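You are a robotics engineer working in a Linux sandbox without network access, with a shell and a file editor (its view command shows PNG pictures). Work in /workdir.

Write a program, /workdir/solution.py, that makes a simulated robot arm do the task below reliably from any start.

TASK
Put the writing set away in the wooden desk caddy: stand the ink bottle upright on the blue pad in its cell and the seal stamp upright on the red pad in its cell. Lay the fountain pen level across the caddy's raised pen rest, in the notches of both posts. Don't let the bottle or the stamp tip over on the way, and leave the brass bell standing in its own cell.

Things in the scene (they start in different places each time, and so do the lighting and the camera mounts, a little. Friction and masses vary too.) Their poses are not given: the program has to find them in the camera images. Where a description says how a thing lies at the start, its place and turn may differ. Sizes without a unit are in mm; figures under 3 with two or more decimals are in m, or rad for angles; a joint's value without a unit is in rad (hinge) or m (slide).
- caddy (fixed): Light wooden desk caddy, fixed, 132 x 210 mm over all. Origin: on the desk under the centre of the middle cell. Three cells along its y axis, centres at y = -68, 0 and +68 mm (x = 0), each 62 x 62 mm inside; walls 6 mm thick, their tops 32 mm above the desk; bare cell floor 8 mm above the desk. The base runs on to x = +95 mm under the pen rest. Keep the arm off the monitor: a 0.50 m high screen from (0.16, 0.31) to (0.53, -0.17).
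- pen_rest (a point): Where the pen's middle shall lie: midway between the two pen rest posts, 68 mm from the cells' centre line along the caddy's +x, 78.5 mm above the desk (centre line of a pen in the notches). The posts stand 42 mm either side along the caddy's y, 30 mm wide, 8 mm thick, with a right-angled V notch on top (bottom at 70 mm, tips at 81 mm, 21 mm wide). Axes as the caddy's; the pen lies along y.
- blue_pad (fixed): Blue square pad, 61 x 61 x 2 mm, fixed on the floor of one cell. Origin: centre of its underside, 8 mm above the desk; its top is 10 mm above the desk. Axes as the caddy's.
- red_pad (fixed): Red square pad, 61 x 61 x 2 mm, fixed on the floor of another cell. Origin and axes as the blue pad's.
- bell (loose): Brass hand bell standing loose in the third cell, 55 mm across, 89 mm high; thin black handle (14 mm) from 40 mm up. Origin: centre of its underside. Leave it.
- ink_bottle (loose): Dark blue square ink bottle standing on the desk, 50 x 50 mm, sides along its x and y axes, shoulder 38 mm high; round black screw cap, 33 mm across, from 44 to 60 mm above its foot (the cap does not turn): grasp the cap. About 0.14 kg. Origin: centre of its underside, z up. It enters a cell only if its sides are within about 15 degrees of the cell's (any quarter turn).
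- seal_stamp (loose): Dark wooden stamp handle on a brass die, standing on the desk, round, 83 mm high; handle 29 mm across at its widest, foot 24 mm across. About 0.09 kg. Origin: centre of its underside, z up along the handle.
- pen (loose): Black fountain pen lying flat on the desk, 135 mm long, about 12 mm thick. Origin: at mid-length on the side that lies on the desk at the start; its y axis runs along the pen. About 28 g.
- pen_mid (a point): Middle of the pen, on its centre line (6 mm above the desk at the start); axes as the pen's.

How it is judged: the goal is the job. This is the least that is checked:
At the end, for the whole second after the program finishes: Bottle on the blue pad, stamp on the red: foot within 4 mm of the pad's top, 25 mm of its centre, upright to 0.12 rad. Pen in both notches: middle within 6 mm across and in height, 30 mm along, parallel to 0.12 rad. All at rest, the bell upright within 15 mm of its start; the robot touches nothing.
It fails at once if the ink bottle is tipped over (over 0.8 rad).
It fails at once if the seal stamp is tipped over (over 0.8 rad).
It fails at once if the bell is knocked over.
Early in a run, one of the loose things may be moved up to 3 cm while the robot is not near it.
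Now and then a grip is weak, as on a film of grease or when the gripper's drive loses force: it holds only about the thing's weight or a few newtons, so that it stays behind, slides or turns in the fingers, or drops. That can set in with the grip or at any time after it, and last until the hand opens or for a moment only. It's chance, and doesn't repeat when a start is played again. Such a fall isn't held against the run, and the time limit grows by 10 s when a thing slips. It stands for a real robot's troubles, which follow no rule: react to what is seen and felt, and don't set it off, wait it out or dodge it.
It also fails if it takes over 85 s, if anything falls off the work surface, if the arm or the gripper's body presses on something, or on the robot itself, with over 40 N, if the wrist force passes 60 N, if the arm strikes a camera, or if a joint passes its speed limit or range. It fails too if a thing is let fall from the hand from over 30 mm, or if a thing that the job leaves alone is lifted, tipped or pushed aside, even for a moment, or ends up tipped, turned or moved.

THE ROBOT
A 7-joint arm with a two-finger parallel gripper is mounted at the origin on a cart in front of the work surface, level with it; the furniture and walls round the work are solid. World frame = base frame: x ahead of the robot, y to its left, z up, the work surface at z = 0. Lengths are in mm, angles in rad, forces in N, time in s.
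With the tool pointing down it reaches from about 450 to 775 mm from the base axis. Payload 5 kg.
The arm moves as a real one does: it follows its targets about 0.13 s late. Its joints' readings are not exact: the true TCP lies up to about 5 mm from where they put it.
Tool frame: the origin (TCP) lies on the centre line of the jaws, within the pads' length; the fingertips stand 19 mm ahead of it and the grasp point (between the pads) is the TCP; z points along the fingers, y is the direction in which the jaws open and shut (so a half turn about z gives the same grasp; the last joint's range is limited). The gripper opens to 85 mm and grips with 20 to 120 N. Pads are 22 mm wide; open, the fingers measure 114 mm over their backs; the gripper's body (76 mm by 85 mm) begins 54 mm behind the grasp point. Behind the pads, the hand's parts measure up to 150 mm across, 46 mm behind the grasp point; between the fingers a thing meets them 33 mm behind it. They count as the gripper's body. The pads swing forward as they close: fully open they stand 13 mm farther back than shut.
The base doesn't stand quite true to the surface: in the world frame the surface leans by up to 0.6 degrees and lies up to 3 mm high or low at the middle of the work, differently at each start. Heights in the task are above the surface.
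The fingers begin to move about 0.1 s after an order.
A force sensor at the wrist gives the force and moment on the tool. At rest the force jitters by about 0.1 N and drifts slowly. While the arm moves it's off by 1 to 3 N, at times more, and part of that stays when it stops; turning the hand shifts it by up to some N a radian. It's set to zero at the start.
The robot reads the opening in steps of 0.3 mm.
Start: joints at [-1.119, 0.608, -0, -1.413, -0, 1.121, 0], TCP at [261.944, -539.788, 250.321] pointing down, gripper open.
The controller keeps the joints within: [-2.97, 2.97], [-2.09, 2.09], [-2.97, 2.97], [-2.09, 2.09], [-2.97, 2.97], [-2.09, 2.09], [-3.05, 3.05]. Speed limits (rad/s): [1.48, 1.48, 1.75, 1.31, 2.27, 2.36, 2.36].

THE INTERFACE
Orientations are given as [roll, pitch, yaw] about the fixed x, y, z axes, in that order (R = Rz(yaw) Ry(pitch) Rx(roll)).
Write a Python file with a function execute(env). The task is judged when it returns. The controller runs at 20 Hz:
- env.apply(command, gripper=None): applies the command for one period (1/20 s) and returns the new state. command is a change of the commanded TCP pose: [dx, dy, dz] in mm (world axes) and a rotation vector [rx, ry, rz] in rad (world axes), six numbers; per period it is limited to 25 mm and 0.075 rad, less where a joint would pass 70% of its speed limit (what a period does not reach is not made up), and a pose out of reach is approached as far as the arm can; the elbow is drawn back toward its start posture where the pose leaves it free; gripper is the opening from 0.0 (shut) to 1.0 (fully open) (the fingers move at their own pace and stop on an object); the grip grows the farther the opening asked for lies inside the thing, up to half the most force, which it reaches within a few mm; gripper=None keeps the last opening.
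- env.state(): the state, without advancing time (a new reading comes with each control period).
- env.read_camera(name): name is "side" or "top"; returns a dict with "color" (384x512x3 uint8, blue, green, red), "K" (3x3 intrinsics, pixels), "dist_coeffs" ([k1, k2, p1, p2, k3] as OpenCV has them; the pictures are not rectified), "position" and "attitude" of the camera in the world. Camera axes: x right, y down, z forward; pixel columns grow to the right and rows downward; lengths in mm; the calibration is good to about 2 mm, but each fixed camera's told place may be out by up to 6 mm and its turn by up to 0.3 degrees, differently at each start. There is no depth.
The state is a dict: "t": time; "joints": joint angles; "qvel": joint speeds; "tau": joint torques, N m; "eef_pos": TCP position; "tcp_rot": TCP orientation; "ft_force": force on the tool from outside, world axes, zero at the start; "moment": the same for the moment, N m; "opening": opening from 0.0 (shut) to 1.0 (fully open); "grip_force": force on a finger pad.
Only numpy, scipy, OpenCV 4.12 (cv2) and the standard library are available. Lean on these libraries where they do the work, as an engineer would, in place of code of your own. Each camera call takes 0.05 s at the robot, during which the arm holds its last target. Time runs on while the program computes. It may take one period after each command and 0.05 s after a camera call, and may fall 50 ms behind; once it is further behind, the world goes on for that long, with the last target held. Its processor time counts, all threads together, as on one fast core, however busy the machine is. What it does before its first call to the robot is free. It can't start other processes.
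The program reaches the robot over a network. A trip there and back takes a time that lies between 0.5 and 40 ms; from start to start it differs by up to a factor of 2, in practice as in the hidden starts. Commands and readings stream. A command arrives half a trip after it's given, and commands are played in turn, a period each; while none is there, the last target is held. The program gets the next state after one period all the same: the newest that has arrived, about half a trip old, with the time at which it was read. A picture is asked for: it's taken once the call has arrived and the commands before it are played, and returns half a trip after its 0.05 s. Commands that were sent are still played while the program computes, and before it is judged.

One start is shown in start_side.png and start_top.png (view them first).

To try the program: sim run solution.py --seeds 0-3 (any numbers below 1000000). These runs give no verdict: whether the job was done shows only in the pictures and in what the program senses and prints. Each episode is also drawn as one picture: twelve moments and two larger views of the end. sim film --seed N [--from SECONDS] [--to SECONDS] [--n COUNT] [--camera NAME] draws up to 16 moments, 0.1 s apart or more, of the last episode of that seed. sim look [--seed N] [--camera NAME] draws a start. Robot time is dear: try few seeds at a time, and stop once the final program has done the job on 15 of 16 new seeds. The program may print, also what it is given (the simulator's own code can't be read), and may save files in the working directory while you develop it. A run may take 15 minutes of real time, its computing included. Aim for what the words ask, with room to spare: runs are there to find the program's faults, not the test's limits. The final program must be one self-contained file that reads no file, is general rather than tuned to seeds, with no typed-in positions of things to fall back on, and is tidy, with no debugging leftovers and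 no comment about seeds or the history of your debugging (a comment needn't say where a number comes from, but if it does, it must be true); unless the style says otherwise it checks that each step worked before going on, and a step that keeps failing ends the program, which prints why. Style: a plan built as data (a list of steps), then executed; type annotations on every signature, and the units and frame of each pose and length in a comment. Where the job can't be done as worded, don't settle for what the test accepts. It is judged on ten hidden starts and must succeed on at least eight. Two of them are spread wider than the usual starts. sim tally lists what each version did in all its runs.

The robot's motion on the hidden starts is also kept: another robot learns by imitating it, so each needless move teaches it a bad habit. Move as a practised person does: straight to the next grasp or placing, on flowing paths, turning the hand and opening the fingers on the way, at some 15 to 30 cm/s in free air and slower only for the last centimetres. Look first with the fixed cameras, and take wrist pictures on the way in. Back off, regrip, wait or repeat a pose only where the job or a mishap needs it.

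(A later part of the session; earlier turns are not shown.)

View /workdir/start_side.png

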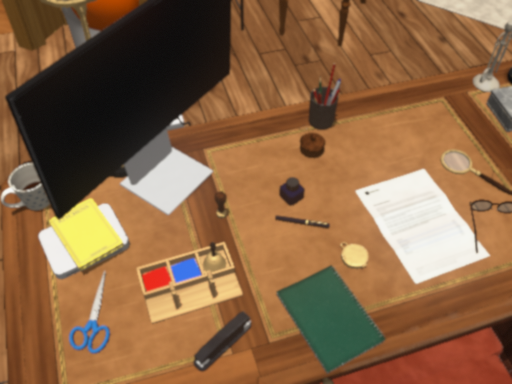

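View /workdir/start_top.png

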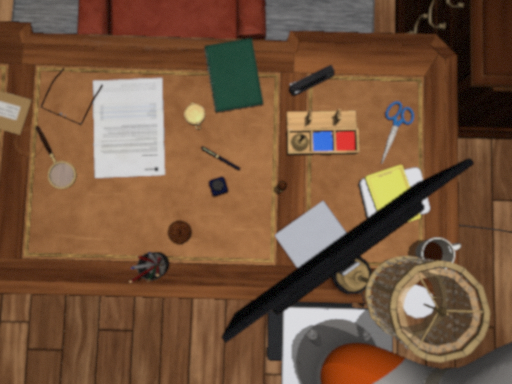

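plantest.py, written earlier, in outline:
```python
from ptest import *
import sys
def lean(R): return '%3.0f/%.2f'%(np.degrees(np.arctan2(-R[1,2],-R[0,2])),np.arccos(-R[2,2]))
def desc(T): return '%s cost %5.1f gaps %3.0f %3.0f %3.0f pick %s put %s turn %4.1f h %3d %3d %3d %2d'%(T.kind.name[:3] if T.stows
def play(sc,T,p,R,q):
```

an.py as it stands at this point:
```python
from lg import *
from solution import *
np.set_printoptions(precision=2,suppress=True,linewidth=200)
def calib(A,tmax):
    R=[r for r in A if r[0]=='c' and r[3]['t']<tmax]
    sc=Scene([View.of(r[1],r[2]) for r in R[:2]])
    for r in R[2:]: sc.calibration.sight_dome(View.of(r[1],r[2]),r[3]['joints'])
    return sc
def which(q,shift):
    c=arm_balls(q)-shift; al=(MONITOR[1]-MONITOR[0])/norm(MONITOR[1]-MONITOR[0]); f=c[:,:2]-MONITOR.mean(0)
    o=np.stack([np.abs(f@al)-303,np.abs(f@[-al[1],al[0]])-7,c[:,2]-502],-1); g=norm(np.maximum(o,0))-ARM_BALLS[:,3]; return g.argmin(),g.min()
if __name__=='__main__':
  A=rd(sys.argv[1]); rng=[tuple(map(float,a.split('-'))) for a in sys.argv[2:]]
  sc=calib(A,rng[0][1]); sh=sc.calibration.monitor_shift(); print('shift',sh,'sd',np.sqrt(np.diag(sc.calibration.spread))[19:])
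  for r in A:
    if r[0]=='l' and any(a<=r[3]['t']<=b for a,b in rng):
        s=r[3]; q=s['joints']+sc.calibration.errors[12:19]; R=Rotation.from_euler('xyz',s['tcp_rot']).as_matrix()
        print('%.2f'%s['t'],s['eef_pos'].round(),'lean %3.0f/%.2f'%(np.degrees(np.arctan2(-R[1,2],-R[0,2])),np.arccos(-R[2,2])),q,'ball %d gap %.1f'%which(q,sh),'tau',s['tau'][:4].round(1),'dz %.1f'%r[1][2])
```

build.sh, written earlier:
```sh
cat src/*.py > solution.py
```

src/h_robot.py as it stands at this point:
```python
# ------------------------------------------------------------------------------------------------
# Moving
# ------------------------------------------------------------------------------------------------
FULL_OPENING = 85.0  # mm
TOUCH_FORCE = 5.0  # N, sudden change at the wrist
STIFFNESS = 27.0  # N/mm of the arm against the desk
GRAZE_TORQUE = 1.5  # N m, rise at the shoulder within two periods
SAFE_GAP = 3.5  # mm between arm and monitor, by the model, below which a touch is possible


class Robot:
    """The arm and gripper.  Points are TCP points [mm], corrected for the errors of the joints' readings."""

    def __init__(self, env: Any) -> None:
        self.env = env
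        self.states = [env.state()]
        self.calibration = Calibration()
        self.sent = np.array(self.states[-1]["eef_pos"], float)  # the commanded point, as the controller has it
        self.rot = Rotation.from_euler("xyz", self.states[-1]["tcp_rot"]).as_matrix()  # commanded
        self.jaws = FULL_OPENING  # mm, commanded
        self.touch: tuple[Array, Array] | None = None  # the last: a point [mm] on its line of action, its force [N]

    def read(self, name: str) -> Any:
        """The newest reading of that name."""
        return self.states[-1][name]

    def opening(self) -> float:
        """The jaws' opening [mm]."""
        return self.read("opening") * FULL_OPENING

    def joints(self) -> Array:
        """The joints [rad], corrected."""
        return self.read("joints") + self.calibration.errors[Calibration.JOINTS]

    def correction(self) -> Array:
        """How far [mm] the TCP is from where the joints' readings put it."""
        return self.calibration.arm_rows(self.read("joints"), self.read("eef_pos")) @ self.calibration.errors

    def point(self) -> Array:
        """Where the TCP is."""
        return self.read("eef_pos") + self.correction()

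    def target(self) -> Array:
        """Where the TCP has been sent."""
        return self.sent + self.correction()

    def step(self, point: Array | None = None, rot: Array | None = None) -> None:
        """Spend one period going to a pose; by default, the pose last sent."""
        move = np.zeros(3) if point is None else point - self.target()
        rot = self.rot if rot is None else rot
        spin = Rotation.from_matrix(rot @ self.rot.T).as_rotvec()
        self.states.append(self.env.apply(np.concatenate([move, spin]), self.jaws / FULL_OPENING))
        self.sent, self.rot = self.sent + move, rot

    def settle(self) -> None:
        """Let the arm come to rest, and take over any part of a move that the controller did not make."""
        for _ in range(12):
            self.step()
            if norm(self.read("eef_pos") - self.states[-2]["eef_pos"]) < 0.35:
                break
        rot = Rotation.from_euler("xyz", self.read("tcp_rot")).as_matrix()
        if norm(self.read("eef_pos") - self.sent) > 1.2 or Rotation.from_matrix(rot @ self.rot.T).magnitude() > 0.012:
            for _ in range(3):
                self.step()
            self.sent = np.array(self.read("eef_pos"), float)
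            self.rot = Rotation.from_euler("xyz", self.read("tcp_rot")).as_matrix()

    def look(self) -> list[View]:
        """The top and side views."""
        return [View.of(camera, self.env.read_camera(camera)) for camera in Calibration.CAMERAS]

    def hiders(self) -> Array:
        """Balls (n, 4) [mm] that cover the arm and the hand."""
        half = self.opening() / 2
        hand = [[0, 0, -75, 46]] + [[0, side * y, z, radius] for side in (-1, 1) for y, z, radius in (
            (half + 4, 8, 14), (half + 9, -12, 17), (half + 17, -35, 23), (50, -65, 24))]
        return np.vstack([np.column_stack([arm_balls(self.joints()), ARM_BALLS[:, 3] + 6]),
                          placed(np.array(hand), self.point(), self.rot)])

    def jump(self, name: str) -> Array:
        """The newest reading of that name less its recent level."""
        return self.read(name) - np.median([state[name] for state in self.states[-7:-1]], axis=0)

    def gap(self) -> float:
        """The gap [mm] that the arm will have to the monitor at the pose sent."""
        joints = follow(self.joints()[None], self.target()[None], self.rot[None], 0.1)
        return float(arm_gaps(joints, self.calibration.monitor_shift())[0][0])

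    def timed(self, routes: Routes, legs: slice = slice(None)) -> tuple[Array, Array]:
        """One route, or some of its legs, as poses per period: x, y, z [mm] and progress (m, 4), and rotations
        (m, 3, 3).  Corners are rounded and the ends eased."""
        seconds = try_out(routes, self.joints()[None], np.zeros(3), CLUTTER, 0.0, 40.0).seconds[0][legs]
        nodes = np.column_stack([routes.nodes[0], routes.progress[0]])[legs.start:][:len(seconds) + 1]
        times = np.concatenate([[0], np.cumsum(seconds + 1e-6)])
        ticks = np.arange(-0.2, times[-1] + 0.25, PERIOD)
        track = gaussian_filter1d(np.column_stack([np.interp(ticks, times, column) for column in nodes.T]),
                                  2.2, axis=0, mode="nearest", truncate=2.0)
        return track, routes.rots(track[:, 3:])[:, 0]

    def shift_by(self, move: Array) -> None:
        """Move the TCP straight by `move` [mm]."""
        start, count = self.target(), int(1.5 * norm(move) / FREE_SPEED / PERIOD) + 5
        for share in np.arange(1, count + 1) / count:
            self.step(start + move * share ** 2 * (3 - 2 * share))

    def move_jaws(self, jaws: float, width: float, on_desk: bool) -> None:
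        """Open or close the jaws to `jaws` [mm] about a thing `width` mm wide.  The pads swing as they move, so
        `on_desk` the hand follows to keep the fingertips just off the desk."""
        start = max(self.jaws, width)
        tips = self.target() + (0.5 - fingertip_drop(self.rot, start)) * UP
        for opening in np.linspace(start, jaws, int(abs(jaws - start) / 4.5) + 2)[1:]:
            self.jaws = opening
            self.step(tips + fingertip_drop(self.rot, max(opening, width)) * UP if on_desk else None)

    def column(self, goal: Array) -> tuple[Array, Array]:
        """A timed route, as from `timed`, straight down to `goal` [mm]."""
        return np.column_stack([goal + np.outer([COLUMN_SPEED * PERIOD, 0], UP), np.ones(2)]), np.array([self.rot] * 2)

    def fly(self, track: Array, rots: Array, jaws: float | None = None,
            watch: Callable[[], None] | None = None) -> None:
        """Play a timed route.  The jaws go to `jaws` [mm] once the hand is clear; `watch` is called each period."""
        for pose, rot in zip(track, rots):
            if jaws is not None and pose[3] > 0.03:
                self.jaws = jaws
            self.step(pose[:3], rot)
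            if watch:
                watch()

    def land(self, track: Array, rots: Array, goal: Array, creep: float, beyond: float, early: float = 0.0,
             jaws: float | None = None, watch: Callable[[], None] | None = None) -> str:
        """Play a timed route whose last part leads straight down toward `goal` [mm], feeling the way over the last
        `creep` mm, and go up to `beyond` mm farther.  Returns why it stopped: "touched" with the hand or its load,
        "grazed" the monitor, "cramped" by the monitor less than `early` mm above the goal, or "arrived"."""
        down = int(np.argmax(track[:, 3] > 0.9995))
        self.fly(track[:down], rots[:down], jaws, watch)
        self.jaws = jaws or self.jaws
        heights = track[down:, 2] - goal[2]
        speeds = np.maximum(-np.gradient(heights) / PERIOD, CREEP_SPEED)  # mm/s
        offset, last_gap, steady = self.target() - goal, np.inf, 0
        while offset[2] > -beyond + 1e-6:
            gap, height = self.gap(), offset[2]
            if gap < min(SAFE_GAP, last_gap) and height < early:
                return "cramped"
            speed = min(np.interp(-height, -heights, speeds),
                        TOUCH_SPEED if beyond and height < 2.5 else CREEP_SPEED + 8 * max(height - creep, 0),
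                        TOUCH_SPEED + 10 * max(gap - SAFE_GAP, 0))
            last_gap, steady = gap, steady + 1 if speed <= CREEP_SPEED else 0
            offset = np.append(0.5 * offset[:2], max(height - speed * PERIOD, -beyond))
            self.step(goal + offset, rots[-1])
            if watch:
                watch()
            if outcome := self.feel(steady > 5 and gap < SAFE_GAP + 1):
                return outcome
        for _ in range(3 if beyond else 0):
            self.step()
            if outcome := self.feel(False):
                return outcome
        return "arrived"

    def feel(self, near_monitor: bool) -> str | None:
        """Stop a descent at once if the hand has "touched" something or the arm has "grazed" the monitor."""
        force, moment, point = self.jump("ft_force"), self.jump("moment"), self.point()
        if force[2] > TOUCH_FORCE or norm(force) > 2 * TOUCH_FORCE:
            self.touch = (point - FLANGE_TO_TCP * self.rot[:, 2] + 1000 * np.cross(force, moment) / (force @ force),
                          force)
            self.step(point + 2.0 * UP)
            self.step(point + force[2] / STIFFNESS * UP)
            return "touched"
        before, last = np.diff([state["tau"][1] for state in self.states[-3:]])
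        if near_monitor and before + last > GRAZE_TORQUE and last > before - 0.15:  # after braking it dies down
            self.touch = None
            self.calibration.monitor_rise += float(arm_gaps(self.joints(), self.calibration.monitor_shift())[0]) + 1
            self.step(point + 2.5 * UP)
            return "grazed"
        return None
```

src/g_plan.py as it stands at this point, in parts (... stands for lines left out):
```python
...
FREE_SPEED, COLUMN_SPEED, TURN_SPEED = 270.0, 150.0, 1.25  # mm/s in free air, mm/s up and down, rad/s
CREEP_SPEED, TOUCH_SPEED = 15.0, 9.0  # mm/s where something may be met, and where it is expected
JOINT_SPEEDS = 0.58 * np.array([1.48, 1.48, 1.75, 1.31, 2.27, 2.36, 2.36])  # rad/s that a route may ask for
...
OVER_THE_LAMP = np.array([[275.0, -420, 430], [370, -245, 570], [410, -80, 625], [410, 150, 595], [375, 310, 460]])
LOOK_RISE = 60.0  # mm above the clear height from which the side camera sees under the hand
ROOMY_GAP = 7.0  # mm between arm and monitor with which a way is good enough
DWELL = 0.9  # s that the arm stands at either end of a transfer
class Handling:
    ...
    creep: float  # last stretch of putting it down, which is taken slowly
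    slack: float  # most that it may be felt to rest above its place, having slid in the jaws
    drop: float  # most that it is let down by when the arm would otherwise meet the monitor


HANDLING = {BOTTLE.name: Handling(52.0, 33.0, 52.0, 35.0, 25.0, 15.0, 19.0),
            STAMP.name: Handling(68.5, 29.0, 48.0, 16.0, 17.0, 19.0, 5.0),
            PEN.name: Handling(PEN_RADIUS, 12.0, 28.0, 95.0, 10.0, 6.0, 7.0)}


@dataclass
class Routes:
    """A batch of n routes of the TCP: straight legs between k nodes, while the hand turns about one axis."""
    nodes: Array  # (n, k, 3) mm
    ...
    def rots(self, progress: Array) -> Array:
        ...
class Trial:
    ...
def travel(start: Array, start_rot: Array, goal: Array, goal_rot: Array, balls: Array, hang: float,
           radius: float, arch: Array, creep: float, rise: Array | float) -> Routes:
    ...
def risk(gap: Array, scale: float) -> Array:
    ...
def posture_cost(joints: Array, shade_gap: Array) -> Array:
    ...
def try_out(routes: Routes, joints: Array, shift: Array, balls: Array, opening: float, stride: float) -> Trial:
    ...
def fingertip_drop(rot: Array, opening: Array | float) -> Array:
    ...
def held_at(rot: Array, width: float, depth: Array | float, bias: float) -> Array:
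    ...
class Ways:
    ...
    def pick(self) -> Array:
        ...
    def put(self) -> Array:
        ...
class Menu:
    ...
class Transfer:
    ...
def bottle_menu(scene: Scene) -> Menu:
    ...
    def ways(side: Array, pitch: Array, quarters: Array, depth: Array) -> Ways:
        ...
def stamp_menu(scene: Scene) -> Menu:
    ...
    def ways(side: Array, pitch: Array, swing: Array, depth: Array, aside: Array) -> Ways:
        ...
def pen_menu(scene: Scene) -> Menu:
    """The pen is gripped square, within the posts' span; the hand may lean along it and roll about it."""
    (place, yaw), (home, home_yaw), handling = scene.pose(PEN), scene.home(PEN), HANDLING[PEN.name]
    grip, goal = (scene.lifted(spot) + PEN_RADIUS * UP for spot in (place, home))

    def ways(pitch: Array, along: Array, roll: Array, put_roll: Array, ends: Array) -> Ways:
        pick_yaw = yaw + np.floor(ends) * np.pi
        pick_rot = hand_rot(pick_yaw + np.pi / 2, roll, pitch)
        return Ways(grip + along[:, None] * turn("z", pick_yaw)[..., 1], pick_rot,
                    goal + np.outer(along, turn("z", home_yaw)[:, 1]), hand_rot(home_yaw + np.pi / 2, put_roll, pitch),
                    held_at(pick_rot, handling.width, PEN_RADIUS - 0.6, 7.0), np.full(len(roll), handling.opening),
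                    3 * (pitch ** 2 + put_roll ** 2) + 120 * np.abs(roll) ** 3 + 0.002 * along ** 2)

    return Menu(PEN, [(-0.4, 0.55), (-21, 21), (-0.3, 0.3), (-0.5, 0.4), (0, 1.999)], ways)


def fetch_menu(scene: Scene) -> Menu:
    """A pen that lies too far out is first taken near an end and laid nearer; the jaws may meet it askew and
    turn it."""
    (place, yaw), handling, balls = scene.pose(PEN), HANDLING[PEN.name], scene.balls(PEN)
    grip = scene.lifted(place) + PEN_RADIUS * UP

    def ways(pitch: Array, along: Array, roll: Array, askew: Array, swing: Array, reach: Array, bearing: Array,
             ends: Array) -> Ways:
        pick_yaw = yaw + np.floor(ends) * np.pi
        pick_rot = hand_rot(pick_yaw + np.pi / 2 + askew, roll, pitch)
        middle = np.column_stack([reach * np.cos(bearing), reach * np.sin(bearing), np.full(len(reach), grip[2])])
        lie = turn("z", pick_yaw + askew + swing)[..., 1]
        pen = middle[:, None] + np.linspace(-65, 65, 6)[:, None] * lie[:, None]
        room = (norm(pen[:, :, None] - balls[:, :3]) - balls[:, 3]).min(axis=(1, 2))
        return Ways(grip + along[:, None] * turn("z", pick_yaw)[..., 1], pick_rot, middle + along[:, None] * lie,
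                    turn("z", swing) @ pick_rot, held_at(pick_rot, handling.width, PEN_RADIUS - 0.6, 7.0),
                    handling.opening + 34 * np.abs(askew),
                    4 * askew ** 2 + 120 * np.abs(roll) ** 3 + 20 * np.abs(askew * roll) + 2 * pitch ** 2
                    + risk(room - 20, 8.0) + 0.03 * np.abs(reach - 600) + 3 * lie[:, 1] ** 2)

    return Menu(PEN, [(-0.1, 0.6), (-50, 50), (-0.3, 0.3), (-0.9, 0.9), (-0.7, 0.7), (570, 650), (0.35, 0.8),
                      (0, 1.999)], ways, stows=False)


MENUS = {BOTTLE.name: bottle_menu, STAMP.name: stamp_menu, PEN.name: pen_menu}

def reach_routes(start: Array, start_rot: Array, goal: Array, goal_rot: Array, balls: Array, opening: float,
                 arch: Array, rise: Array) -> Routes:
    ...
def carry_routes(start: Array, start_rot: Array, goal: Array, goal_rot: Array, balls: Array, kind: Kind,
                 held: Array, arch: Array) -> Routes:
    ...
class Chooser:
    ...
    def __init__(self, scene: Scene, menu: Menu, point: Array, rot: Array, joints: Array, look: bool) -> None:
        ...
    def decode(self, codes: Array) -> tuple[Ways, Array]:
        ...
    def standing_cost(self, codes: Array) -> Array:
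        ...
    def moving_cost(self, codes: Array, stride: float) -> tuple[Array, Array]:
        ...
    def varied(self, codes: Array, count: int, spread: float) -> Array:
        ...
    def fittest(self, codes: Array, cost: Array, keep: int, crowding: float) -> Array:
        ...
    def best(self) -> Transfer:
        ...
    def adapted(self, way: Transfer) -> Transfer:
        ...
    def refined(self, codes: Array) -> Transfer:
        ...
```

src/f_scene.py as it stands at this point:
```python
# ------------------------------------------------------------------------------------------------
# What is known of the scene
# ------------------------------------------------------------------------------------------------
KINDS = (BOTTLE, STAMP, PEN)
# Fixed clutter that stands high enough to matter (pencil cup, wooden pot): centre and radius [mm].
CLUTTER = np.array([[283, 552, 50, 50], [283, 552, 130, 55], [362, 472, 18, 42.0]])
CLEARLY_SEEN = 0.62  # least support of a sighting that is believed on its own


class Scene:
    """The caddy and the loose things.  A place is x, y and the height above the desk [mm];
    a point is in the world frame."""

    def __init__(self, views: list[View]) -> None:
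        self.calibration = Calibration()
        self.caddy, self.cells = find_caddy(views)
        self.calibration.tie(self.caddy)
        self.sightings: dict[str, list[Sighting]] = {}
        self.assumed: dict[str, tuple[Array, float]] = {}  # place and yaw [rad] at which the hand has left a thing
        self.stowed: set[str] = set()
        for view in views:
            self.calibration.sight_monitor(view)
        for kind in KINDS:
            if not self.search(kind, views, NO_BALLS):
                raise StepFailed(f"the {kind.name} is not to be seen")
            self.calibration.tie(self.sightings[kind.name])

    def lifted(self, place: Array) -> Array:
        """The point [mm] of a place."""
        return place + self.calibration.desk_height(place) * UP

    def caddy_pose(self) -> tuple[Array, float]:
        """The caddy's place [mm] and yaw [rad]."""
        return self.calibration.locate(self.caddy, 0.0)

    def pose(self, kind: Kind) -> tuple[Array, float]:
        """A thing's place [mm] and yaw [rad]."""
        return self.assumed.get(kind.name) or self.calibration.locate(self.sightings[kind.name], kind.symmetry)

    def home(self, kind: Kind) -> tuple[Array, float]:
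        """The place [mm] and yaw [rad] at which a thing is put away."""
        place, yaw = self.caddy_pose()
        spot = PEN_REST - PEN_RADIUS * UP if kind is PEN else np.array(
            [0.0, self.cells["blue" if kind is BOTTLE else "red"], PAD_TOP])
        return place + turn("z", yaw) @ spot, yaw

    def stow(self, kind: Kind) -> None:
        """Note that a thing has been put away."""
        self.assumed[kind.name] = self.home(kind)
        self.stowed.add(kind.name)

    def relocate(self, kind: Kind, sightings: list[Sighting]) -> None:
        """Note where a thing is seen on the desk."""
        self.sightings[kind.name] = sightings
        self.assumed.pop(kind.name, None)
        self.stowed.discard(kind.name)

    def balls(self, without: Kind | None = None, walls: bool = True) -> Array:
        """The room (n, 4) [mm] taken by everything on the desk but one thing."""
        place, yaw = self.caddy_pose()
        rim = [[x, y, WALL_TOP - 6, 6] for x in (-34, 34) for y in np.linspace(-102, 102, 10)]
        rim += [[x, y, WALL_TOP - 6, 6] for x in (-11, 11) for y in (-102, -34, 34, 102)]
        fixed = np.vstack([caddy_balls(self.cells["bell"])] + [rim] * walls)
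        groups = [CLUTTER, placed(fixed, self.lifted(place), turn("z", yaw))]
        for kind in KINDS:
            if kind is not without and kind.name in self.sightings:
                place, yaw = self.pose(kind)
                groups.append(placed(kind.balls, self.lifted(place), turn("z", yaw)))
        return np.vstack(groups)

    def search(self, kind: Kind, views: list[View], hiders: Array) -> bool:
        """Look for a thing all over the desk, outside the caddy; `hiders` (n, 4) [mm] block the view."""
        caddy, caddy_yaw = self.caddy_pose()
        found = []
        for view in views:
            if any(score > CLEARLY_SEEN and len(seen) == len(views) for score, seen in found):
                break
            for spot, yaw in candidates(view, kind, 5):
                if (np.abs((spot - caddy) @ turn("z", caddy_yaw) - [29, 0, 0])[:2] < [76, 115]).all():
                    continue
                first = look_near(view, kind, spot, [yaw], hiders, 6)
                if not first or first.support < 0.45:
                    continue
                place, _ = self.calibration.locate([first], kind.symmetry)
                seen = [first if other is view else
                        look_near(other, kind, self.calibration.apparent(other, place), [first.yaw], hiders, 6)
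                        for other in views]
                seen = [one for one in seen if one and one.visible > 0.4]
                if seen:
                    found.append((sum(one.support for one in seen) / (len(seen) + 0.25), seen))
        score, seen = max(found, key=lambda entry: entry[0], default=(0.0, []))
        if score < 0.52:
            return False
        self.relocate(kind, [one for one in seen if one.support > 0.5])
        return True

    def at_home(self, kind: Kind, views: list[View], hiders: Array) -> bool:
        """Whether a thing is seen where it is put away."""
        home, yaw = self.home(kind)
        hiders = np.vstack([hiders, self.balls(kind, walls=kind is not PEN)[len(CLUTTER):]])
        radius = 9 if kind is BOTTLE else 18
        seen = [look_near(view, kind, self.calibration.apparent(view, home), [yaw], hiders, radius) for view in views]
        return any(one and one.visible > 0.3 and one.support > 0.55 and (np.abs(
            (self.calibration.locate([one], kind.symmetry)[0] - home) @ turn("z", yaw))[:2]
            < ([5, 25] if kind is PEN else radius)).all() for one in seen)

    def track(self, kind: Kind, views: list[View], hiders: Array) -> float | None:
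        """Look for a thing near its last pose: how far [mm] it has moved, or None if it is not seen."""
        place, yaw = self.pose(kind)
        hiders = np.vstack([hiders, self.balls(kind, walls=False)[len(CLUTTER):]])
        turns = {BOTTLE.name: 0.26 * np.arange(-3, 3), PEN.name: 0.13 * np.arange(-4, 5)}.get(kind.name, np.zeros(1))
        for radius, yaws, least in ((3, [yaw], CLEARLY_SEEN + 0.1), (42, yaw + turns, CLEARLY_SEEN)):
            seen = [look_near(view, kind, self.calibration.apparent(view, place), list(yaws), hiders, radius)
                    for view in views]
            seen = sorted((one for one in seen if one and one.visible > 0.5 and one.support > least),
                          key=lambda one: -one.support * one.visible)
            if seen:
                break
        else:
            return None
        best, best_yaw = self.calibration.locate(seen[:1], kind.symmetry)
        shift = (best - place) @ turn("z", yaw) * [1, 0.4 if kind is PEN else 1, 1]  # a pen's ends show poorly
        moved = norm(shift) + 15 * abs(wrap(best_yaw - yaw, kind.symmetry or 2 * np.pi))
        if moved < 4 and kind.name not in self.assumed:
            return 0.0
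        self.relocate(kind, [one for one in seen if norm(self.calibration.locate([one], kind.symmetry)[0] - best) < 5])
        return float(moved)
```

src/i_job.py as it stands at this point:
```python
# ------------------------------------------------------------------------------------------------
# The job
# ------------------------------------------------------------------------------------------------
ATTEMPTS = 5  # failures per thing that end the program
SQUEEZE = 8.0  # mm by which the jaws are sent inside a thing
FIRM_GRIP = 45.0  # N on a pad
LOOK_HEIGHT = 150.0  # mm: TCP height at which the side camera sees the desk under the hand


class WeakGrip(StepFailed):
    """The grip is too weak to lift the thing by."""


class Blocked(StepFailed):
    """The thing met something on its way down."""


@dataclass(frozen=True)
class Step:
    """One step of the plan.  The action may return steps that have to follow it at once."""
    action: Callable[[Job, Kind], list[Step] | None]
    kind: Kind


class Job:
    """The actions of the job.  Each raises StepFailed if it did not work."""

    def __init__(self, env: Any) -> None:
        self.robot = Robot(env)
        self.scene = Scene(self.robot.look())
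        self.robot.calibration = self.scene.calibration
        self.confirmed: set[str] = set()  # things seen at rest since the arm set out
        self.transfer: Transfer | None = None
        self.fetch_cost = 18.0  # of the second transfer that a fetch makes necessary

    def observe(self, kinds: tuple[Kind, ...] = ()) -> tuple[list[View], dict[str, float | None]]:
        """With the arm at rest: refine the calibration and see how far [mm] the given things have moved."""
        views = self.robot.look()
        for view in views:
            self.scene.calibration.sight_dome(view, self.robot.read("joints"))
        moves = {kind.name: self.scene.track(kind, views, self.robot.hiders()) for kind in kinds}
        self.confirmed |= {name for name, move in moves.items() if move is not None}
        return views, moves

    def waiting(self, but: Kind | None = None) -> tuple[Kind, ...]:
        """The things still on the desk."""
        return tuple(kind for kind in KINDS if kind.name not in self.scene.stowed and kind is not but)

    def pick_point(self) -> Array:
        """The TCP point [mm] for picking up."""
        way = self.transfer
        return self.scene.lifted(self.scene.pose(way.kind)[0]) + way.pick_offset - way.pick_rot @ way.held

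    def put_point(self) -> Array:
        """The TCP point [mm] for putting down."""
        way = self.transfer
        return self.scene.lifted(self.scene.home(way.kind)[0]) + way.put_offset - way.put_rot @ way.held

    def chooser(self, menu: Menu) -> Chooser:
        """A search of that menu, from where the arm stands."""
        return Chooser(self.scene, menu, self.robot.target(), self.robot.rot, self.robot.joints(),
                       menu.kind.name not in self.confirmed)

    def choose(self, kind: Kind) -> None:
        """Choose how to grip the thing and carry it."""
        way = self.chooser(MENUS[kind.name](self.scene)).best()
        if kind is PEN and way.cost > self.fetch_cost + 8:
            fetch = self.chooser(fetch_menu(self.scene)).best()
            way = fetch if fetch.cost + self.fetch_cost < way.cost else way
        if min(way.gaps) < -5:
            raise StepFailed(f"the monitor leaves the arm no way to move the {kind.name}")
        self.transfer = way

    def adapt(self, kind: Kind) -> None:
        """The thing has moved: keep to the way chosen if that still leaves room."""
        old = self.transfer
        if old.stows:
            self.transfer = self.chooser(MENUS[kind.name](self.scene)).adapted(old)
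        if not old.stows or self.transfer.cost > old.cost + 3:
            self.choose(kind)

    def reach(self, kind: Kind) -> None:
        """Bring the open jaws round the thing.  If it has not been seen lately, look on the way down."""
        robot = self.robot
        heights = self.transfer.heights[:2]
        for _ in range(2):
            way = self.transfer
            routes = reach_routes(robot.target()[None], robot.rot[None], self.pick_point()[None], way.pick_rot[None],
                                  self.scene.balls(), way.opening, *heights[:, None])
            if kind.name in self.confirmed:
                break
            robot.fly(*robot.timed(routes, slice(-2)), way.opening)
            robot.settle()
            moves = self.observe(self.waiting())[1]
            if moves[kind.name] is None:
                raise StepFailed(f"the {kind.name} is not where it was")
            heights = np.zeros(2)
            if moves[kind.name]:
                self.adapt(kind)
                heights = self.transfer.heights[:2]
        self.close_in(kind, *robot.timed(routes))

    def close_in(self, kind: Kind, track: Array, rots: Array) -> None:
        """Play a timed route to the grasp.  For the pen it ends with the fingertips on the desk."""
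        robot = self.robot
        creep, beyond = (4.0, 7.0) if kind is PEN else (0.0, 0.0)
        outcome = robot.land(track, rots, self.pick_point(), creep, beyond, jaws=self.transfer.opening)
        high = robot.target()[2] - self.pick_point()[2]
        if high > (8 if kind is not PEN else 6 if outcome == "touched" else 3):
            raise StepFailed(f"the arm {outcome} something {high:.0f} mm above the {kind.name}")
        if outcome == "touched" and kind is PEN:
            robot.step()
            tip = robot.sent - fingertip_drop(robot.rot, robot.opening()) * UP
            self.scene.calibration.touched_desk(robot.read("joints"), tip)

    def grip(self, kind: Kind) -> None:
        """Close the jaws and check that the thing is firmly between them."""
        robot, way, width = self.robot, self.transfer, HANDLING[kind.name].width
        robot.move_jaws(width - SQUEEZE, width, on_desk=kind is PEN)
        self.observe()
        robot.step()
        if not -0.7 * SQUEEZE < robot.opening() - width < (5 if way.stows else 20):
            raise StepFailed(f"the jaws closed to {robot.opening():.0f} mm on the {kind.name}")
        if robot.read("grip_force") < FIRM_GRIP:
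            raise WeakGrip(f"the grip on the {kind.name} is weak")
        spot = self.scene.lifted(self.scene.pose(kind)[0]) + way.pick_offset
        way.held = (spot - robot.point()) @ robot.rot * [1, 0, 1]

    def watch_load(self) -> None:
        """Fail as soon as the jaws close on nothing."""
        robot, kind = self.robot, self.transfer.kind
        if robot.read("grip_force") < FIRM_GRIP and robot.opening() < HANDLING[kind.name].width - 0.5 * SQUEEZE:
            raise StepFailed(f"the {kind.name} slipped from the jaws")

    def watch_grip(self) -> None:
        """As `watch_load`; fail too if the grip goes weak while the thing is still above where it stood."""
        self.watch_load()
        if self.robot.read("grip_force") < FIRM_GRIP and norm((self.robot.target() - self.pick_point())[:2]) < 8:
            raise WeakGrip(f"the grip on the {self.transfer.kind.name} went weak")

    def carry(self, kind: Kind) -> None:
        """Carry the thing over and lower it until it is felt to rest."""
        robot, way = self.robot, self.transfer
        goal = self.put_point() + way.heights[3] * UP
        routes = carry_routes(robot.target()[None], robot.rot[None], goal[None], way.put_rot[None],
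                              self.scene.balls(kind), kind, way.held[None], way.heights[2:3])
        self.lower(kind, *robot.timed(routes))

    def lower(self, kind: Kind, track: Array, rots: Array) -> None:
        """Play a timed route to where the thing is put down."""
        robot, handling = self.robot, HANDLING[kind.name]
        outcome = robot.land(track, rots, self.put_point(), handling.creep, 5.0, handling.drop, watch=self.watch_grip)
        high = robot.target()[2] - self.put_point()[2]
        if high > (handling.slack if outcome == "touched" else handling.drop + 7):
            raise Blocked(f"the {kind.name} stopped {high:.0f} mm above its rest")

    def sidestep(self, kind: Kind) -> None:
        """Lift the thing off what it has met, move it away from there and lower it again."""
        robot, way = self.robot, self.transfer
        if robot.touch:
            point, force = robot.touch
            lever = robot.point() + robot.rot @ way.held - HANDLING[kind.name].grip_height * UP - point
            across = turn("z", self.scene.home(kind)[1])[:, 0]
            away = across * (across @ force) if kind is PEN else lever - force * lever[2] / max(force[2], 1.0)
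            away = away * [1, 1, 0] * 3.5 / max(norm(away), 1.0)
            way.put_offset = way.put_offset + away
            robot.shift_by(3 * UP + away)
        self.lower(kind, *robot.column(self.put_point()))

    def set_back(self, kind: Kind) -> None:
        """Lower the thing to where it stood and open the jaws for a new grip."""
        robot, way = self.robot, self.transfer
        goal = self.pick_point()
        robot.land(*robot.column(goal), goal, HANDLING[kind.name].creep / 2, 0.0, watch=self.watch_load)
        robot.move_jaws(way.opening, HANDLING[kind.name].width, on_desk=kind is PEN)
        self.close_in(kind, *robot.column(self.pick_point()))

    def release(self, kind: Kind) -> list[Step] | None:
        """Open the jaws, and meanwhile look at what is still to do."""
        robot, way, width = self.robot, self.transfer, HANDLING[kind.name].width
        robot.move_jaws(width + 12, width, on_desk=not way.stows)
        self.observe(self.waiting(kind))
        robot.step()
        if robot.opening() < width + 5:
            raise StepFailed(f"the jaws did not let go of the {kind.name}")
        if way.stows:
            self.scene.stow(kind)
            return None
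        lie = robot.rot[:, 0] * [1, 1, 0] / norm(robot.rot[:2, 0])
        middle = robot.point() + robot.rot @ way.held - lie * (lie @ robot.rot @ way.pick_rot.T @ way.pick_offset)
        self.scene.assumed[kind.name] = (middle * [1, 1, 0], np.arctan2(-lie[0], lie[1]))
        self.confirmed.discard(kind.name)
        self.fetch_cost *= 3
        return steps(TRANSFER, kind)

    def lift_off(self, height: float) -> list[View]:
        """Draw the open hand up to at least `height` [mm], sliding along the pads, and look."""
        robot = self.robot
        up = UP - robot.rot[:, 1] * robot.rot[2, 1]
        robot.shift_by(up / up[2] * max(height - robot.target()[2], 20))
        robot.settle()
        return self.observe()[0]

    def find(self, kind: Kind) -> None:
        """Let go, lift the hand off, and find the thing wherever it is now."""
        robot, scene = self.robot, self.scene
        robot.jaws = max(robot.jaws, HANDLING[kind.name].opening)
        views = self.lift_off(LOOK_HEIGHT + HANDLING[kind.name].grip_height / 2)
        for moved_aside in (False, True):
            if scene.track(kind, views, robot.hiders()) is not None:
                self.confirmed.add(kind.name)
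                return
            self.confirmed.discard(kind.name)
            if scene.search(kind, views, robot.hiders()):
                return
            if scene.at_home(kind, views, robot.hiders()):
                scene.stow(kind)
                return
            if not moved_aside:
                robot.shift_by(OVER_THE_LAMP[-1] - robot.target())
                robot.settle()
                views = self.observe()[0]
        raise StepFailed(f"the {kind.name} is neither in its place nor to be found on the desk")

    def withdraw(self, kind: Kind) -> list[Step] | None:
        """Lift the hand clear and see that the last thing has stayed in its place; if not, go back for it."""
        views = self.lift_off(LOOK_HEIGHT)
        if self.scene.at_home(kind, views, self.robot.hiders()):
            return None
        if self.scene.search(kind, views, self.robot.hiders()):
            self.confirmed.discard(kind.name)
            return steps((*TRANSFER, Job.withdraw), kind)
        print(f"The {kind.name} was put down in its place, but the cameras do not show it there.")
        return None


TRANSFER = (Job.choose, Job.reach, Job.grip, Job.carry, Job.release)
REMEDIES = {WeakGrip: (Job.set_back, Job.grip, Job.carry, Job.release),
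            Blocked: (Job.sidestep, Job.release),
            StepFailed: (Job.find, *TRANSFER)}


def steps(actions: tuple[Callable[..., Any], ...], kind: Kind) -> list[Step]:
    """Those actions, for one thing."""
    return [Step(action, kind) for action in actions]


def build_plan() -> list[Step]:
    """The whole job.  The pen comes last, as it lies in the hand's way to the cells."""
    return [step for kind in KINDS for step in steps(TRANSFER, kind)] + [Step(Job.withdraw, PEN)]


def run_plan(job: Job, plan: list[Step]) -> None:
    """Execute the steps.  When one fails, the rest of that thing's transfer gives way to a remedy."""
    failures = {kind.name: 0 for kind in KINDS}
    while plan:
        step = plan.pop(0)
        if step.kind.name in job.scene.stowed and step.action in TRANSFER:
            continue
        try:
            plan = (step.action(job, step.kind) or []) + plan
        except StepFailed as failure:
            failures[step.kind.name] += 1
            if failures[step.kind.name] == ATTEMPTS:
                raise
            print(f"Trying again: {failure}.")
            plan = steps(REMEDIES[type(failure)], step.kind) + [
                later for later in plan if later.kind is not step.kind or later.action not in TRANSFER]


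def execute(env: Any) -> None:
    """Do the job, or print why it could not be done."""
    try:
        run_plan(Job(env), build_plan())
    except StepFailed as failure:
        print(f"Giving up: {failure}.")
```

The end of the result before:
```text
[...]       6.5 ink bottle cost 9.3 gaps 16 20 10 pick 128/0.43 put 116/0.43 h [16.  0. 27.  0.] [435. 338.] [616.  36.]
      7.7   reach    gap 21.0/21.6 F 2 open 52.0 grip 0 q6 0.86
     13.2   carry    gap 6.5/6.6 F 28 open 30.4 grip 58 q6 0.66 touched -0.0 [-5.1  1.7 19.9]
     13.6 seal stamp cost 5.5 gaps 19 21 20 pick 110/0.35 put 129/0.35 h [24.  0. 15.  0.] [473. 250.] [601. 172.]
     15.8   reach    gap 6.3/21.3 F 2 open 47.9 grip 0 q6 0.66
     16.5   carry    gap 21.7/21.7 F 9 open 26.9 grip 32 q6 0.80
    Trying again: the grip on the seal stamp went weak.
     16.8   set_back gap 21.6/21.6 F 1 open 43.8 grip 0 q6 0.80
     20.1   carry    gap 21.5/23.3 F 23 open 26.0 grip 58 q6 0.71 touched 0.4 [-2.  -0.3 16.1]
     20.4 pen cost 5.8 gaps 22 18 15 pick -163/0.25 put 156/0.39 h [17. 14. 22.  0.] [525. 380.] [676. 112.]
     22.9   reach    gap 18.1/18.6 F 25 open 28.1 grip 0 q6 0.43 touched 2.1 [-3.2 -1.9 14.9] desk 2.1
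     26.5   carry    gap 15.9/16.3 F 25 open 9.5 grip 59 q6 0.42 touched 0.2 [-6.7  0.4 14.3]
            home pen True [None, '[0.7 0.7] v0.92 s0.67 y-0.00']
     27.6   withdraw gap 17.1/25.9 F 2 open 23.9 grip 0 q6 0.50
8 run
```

```bash
cd /workdir && python3 - <<'EOF'
def sub(f,a,b):
    s=open(f).read(); assert s.count(a)==1,(f,a,s.count(a)); open(f,'w').write(s.replace(a,b))
g='src/g_plan.py'; j='src/i_job.py'; h='src/h_robot.py'; f='src/f_scene.py'
sub(h,"""        if near_monitor and before + last > GRAZE_TORQUE and last > before - 0.15:  # after braking it dies down
""","""        growing = before + last > GRAZE_TORQUE and last > before - 0.15  # after braking, it dies down instead
        if near_monitor and growing and force[2] < 1.0:
""")
sub(g,"""                    turn("z", swing) @ pick_rot, held_at(pick_rot, handling.width, PEN_RADIUS - 0.6, 7.0),
                    handling.opening + 34 * np.abs(askew),
""","""                    turn("z", swing) @ pick_rot, held_at(pick_rot, handling.width, PEN_RADIUS - 0.6, 4.0),
                    (handling.opening - 2 + 30 * np.abs(np.sin(askew))) / np.cos(askew),
""")
sub(g,"(-0.9, 0.9), (-0.7, 0.7)","(-0.7, 0.7), (-0.7, 0.7)")
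sub(g,"""    grip, goal = (scene.lifted(spot) + PEN_RADIUS * UP for spot in (place, home))
""","""    grip, goal = (scene.lifted(spot) + PEN_RADIUS * UP for spot in (place, home))
    home_yaw = wrap(home_yaw, np.pi)
""")
sub(f,"one.support > 0.55 and (np.abs(","one.support > 0.45 and (np.abs(")
sub(f,'''    def track(self, kind: Kind, views: list[View], hiders: Array) -> float | None:
        """Look for a thing near its last pose: how far [mm] it has moved, or None if it is not seen."""''','''    def track(self, kind: Kind, views: list[View], hiders: Array, doubt: float = 0.0) -> float | None:
        """Look for a thing near its last pose: how far [mm] it has moved, or None if it is not seen.  To be believed
        somewhere else, it needs `doubt` more support than usual."""''')
sub(f,"(42, yaw + turns, CLEARLY_SEEN))","(42, yaw + turns, CLEARLY_SEEN + doubt))")
sub(j,"        moves = {kind.name: self.scene.track(kind, views, self.robot.hiders()) for kind in kinds}\n","        moves = {kind.name: self.scene.track(kind, views, self.robot.hiders(), 0.15 * (kind.name in self.confirmed))\n                 for kind in kinds}\n")
EOF
sh build.sh; cat > x17.py <<'EOF'
from plantest import *
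for k in (14,15,6,12,4):
  d=starts()[k]
  sc=Scene([View.of(c,d[c]) for c in ('top','side')]); sc.stow(BOTTLE); sc.stow(STAMP)
  p=sc.home(STAMP)[0]+[0,0,75]; R=hand_rot(2,0,.4); q=settled_joints(p[None],R[None])[0]
  m=fetch_menu(sc); T=Chooser(sc,m,p,R,q,False).best(); lo,hi=np.transpose(m.ranges)
  print(k,desc(T),lo+T.code[:-5]*(hi-lo),T.opening)
EOF
OMP_NUM_THREADS=1 python3 x17.py
cat > inj_tail.txt <<'EOF'
# injected troubles (development only)
_grip = Job.grip; _done = set()
_lower = Job.lower
def _lo(self, kind, track, rots):
    if kind is BOTTLE and 'b' not in _done:
        _done.add('b'); a = self.scene.caddy_pose()[0][0] * 7.0; off = 9 * np.array([np.cos(a), np.sin(a), 0]); print('   inject', off)
        self.transfer.put_offset = self.transfer.put_offset + off; track = track + np.outer(track[:, 3], np.append(off, 0))
    if kind is PEN and 'p' not in _done:
        _done.add('p'); n = int(np.argmax(track[:, 2] > track[0, 2] + 14)); self.robot.fly(track[:n], rots[:n]); print('   inject drop')
        self.robot.jaws = 22; self.robot.step(); self.robot.step(); self.robot.step(); self.robot.jaws = 4
        track, rots = track[n:], rots[n:]
        self.robot.fly(track[:12], rots[:12]); track, rots = track[12:], rots[12:]
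    return _lower(self, kind, track, rots)
Job.lower = _lo
EOF
cat dev.py inj_tail.txt > inj.py; sim run inj.py --seeds 14,15,17 2>&1 | grep -v -e drawn -e printed
```

```text
14 FET cost  48.2 gaps   8  -1  10 pick -150/0.46 put -167/0.46 turn -0.3 h  97 160  64  0 [  0.35 -14.69   0.3   -0.64  -0.29 644.61   0.66   1.18] 54.85554370371641
15 FET cost  36.9 gaps   8   0   9 pick -129/0.46 put -169/0.46 turn -0.7 h  15  54 130  0 [  0.36 -13.81   0.3   -0.54  -0.7  649.64   0.69   1.55] 48.268210814743185
6 FET cost  14.1 gaps  13   6  16 pick -166/0.32 put 170/0.32 turn -0.4 h  18   0  73  0 [  0.19  49.89  -0.26   0.03  -0.42 615.29   0.62   0.82] 27.03009635178118
12 FET cost  12.8 gaps  18   7  15 pick -147/0.34 put -169/0.34 turn -0.4 h  16   4  32  0 [  0.17  35.2   -0.29   0.    -0.39 644.44   0.69   0.85] 26.135441966459336
4 FET cost  13.0 gaps  10   8  11 pick -148/0.28 put 172/0.28 turn -0.7 h  24  68  20  0 [  0.22  50.     0.17   0.58  -0.7  644.81   0.62   0.55] 50.771110169252474
seed 14: ran (44.22 s, 2.16 s of it while the program computed)
  peaks (forces smoothed over 0.04 s; joint_speed as a share of its limit): {'wrist_N': 24.73, 'joint_speed': 0.57}
    log r92126
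      0.0 ink bottle cost 12.4 gaps 24 10 12 pick 122/0.30 put  82/0.30 h [ 21. 128.  15.   0.] [404. 325.] [585.  63.]
            track pen 13.5
      7.5   reach    gap 10.6/10.6 F 3 open 52.0 grip 0 q6 0.78
       inject [8.7 2.1 0. ]
     10.9   carry    gap 8.2/17.3 F 27 open 30.4 grip 58 q6 0.76 touched 23.0 [-2.2 -0.9 10.3]
    Trying again: the ink bottle stopped 23 mm above its rest.
     11.6   sidestep gap 17.0/17.0 F 31 open 30.4 grip 59 q6 0.96 touched 23.1 [-6.  -1.3 20.5]
    Trying again: the ink bottle stopped 23 mm above its rest.
     13.9   sidestep gap 11.2/11.4 F 23 open 30.4 grip 59 q6 0.92 touched 1.0 [-3.9  0.4 15.5]
            track pen 5.0
     14.2 seal stamp cost 6.0 gaps 23 26 23 pick  91/0.41 put 107/0.41 h [15.  6. 15.  0.] [477. 208.] [561. 129.]
     16.1   reach    gap 11.5/26.5 F 3 open 47.9 grip 0 q6 0.92
     19.2   carry    gap 22.1/22.1 F 20 open 26.0 grip 58 q6 0.81 touched 0.4 [-1.1  1.1 13.1]
     19.5 FETCH cost 28.9 gaps 7 2 14 pick -147/0.42 put -158/0.42 h [17. 23. 32.  0.] [648. 272.] [648.  88.]
     23.1   reach    gap 2.4/2.6 F 17 open 45.5 grip 0 q6 0.25 touched 2.6 [-3.2 -1.4  9.3] desk 1.0
       inject drop
     24.9   carry    gap 1.5/25.3 F 10 open 4.1 grip 0 q6 0.25
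    Trying again: the pen slipped from the jaws.
            track pen 26.5
     25.7   find     gap 22.8/24.1 F 5 open 28.1 grip 0 q6 0.30
     25.7 FETCH cost 15.6 gaps 11 6 15 pick -168/0.31 put 172/0.31 h [18.  2. 15.  0.] [631. 262.] [648.  88.]
     28.4   reach    gap 5.9/6.0 F 25 open 26.6 grip 0 q6 0.36 touched 1.6 [-4.8 -0.7 14.3] desk 0.6
     31.6   carry    gap 5.7/15.8 F 28 open 9.2 grip 59 q6 0.36 touched -0.9 [-5.  -2.1 15.8]
     31.9 pen cost 16.9 gaps 12 8 14 pick -131/0.15 put 153/0.20 h [235.  96.  49.   0.] [526. 344.] [648.  88.]
            track pen 8.3
     35.7 pen cost 9.7 gaps 13 10 14 pick -138/0.16 put 153/0.20 h [15.  0. 31.  0.] [537. 358.] [647.  88.]
     37.5   reach    gap 9.7/10.1 F 24 open 28.1 grip 0 q6 0.37 touched 0.2 [-3.6 -2.2 14.5] desk 1.0
     41.7   carry    gap 10.2/15.7 F 21 open 9.5 grip 59 q6 0.55 touched -0.9 [-2.7  0.4 11.8]
            home pen True [None, '[-1.6 -2.3] v0.94 s0.75 y-0.00']
     42.8   withdraw gap 15.2/25.3 F 2 open 23.9 grip 0 q6 0.67
seed 15: ran (42.35 s, 2.33 s of it while the program computed)
  peaks (forces smoothed over 0.04 s; joint_speed as a share of its limit): {'wrist_N': 22.04, 'joint_speed': 0.54}
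    log r68960
      0.0 ink bottle cost 10.8 gaps 23 23 12 pick 129/0.26 put  78/0.26 h [21. 87. 18.  0.] [414. 370.] [582.  94.]
            track ink bottle 26.5
      6.4 ink bottle cost 7.5 gaps 12 12 10 pick 128/0.25 put  73/0.25 h [15.  0. 18.  0.] [402. 347.] [582.  95.]
      7.6   reach    gap 13.4/13.4 F 3 open 52.0 grip 0 q6 0.74
       inject [-9.  -0.6  0. ]
     11.0   carry    gap 12.9/21.7 F 24 open 30.2 grip 58 q6 0.73 touched 21.9 [ 0.8 -1.6 14.2]
    Trying again: the ink bottle stopped 22 mm above its rest.
     11.7   sidestep gap 20.9/21.0 F 19 open 30.2 grip 59 q6 0.97 touched 21.7 [-0.2 -0.   7. ]
    Trying again: the ink bottle stopped 22 mm above its rest.
     12.4   sidestep gap 21.0/21.3 F 20 open 30.2 grip 59 q6 0.98 touched 21.7 [ 0.8  1.2 11.2]
    Trying again: the ink bottle stopped 22 mm above its rest.
     14.7   sidestep gap 12.3/12.4 F 18 open 30.2 grip 59 q6 0.95 touched -0.1 [-0.4 -0.8 12.3]
            track seal stamp None
     15.0 seal stamp cost 8.9 gaps 23 21 13 pick 114/0.45 put  98/0.45 h [17. 15. 15.  0.] [501. 200.] [580.  26.]
     17.0   reach    gap 12.7/21.2 F 4 open 47.9 grip 0 q6 0.79
     20.9   carry    gap 11.4/11.5 F 16 open 26.3 grip 59 q6 0.78 touched -0.2 [0.2 0.3 9.4]
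     21.3 FETCH cost 35.8 gaps 11 1 11 pick -134/0.45 put -156/0.45 h [28.  0. 30.  0.] [575. 427.] [650.  92.]
     25.0   reach    gap 2.0/2.5 F 15 open 52.9 grip 0 q6 0.21 touched 3.1 [-2.  -1.9  8. ] desk 1.3
       inject drop
     26.8   carry    gap 1.4/15.0 F 9 open 4.1 grip 0 q6 0.15
    Trying again: the pen slipped from the jaws.
            track pen 16.1
     28.0   find     gap 0.5/6.0 F 2 open 28.1 grip 0 q6 0.13
     28.0 FETCH cost 16.8 gaps 8 8 12 pick -144/0.30 put -153/0.30 h [19. 34. 30.  0.] [568. 429.] [650.  92.]
     30.7   reach    gap 5.8/9.6 F 27 open 44.3 grip 0 q6 0.33 touched 2.1 [-4.6 -2.7 14.4] desk 0.8
     33.1   carry    gap 8.5/12.0 F 23 open 8.9 grip 59 q6 0.25 touched -0.2 [-2.3 -2.5 15.4]
     33.4 pen cost 12.1 gaps 11 9 9 pick 167/0.28 put 154/0.25 h [22. 60. 22.  0.] [508. 381.] [650.  91.]
            track pen 7.2
     34.7 pen cost 12.6 gaps 23 7 10 pick 173/0.30 put 154/0.19 h [15.  0. 15.  0.] [512. 391.] [650.  92.]
     36.3   reach    gap 8.2/8.8 F 26 open 28.1 grip 0 q6 0.26 touched 1.2 [-4.3 -1.9 14.1] desk 0.1
     39.8   carry    gap 8.3/9.6 F 12 open 9.2 grip 59 q6 0.47 touched 1.1 [ 3.7 -0.6  6.5]
            home pen True [None, '[ 2.6 -1. ] v0.98 s0.49 y0.05']
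     40.9   withdraw gap 9.9/21.3 F 2 open 23.9 grip 0 q6 0.69
seed 17: ran (35.61 s, 1.38 s of it while the program computed)
  peaks (forces smoothed over 0.04 s; joint_speed as a share of its limit): {'wrist_N': 22.54, 'joint_speed': 0.52}
    log r110870
      0.0 ink bottle cost 8.6 gaps 28 17 25 pick 174/0.31 put 115/0.31 h [46. 66. 15.  0.] [509. 453.] [563. 159.]
            track seal stamp 22.5
      7.7   reach    gap 20.2/20.2 F 3 open 52.0 grip 0 q6 0.69
       inject [-5.5  7.1  0. ]
     10.6   carry    gap 17.9/31.2 F 21 open 30.2 grip 59 q6 0.67 touched 20.5 [ 1.4 -3.2 14.7]
    Trying again: the ink bottle stopped 21 mm above its rest.
     12.9   sidestep gap 25.2/25.5 F 21 open 30.2 grip 60 q6 0.74 touched -1.2 [ 0.7 -1.5  9.4]
            track seal stamp None
     13.2 seal stamp cost 6.8 gaps 17 18 14 pick 121/0.44 put 101/0.44 h [16. 10. 16.  0.] [439. 309.] [579.  25.]
     15.1   reach    gap 18.6/18.7 F 2 open 47.9 grip 0 q6 0.74
     19.6   carry    gap 13.1/13.2 F 18 open 26.0 grip 59 q6 0.76 touched -0.4 [-0.   0.1 12. ]
     19.9 pen cost 16.1 gaps 14 6 15 pick -165/0.35 put 158/0.37 h [24.  3. 16.  0.] [620. 319.] [639. 100.]
     24.0   reach    gap 6.5/8.6 F 27 open 28.1 grip 0 q6 0.39 touched 2.6 [-6.  -2.3 15.1] desk 1.5
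       inject drop
     25.5   carry    gap 7.1/28.8 F 9 open 4.1 grip 0 q6 0.37
    Trying again: the pen slipped from the jaws.
     26.2   find     gap 28.9/38.3 F 2 open 28.1 grip 0 q6 0.48
     26.2 pen cost 16.1 gaps 14 5 10 pick -159/0.34 put 158/0.42 h [24.  2. 30.  0.] [621. 319.] [639. 100.]
     28.1   reach    gap 5.8/6.2 F 15 open 28.1 grip 0 q6 0.34 touched 1.2 [-1.7 -1.1  7. ] desk 0.4
     33.1   carry    gap 4.9/15.4 F 13 open 8.9 grip 59 q6 0.34 touched -0.4 [ 1.4 -0.2  6.7]
            home pen True ['[-0.3 -0.8] v0.30 s1.00 y0.01', '[ 0.9 -3.6] v1.00 s0.79 y0.01']
     34.2   withdraw gap 12.4/12.6 F 2 open 23.9 grip 0 q6 0.38
3 run
```

```bash
cd /workdir && python3 - <<'EOF'
def sub(f,a,b):
    s=open(f).read(); assert s.count(a)==1,(f,a,s.count(a)); open(f,'w').write(s.replace(a,b))
g='src/g_plan.py'; j='src/i_job.py'; h='src/h_robot.py'; f='src/f_scene.py'
sub(j,"ATTEMPTS = 5","ATTEMPTS = 7"); sub(j,"FIRM_GRIP = 45.0  # N on a pad","FIRM_GRIP = 52.0  # N on a pad; a sound grip reads about 59")
sub(j,"away * [1, 1, 0] * 3.5 /","away * [1, 1, 0] * 4.0 /")
sub(j,'''        """Draw the open hand up to at least `height` [mm], sliding along the pads, and look."""
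        robot = self.robot
        up = UP - robot.rot[:, 1] * robot.rot[2, 1]
        robot.shift_by(up / up[2] * max(height - robot.target()[2], 20))
''','''        """Draw the open hand up to at least `height` [mm], slanting as the pads do, and look."""
        robot = self.robot
        rise, slant = max(height - robot.target()[2], 20), UP - robot.rot[:, 1] * robot.rot[2, 1]
        robot.shift_by(rise * UP + min(rise, 50) * (slant / slant[2] - UP))
''')
sub(g,"0.002 * along ** 2","0.004 * along ** 2"); sub(g,"95.0, 10.0, 6.0, 7.0","95.0, 10.0, 7.0, 7.0")
EOF
sh build.sh; cat > ph.py <<'EOF'
from an import *
import glob,copy
for n in sorted(glob.glob('runs/r*.pkl')):
    A=rd(n[5:-4])
    if not any(r[0]=='m' and r[1]=='withdraw' for r in A): continue
    sc=calib(A,99); R=[r for r in A if r[0]=='c'][-2:]; V=[View.of(r[1],r[2]) for r in R]
    class E:
        def state(_): return R[0][3]
    rb=Robot(E()); rb.calibration=sc.calibration
    for K in KINDS: sc.stow(K)
    o=[sc.at_home(K,V,rb.hiders()) for K in KINDS]
    for K in KINDS:
        s=copy.deepcopy(sc)
        if s.search(K,V,rb.hiders()): o.append((K.name,s.pose(K)[0].round(),[(x.camera,round(x.support,2),round(x.visible,2),round(x.bluer,2)) for x in s.sightings[K.name]]))
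    print(n,o)
EOF
OMP_NUM_THREADS=1 python3 ph.py
```

```text
runs/r110870.pkl [True, False, True]
runs/r113744.pkl [True, False, True, ('pen', array([ 551., -106.,    0.]), [('side', 0.71, 1.0, 0.15)])]
runs/r114613.pkl [True, False, True]
runs/r119275.pkl [True, True, True]
runs/r120164.pkl [True, True, True, ('ink bottle', array([ 546., -212.,    0.]), [('top', 0.62, 1.0, 0.34), ('side', 0.56, 1.0, 0.56)]), ('pen', array([ 547., -113.,    0.]), [('side', 0.65, 1.0, 0.44)])]
runs/r122336.pkl [True, True, True, ('pen', array([ 551., -113.,    0.]), [('side', 0.67, 1.0, 0.22)])]
runs/r124724.pkl [True, False, True, ('pen', array([ 551., -110.,    0.]), [('side', 0.74, 1.0, 0.26)])]
runs/r128657.pkl [True, False, True, ('pen', array([ 548., -114.,    0.]), [('side', 0.86, 1.0, 0.29)])]
runs/r132989.pkl [True, True, True, ('pen', array([ 547., -114.,    0.]), [('side', 0.85, 1.0, 0.25)])]
runs/r133511.pkl [True, False, True]
runs/r135800.pkl [True, True, True]
runs/r137578.pkl [True, False, True, ('pen', array([ 549., -116.,    0.]), [('side', 0.86, 1.0, 0.26)])]
runs/r139528.pkl [True, False, True, ('pen', array([458., -70.,   0.]), [('top', 0.78, 1.0, 0.25)])]
runs/r146829.pkl [True, False, True]
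runs/r68960.pkl [True, False, True, ('pen', array([ 650., -148.,    0.]), [('top', 0.64, 1.0, 0.59), ('side', 0.56, 1.0, 0.78)])]
runs/r92126.pkl [False, False, True]
runs/r93852.pkl [True, False, True]
```

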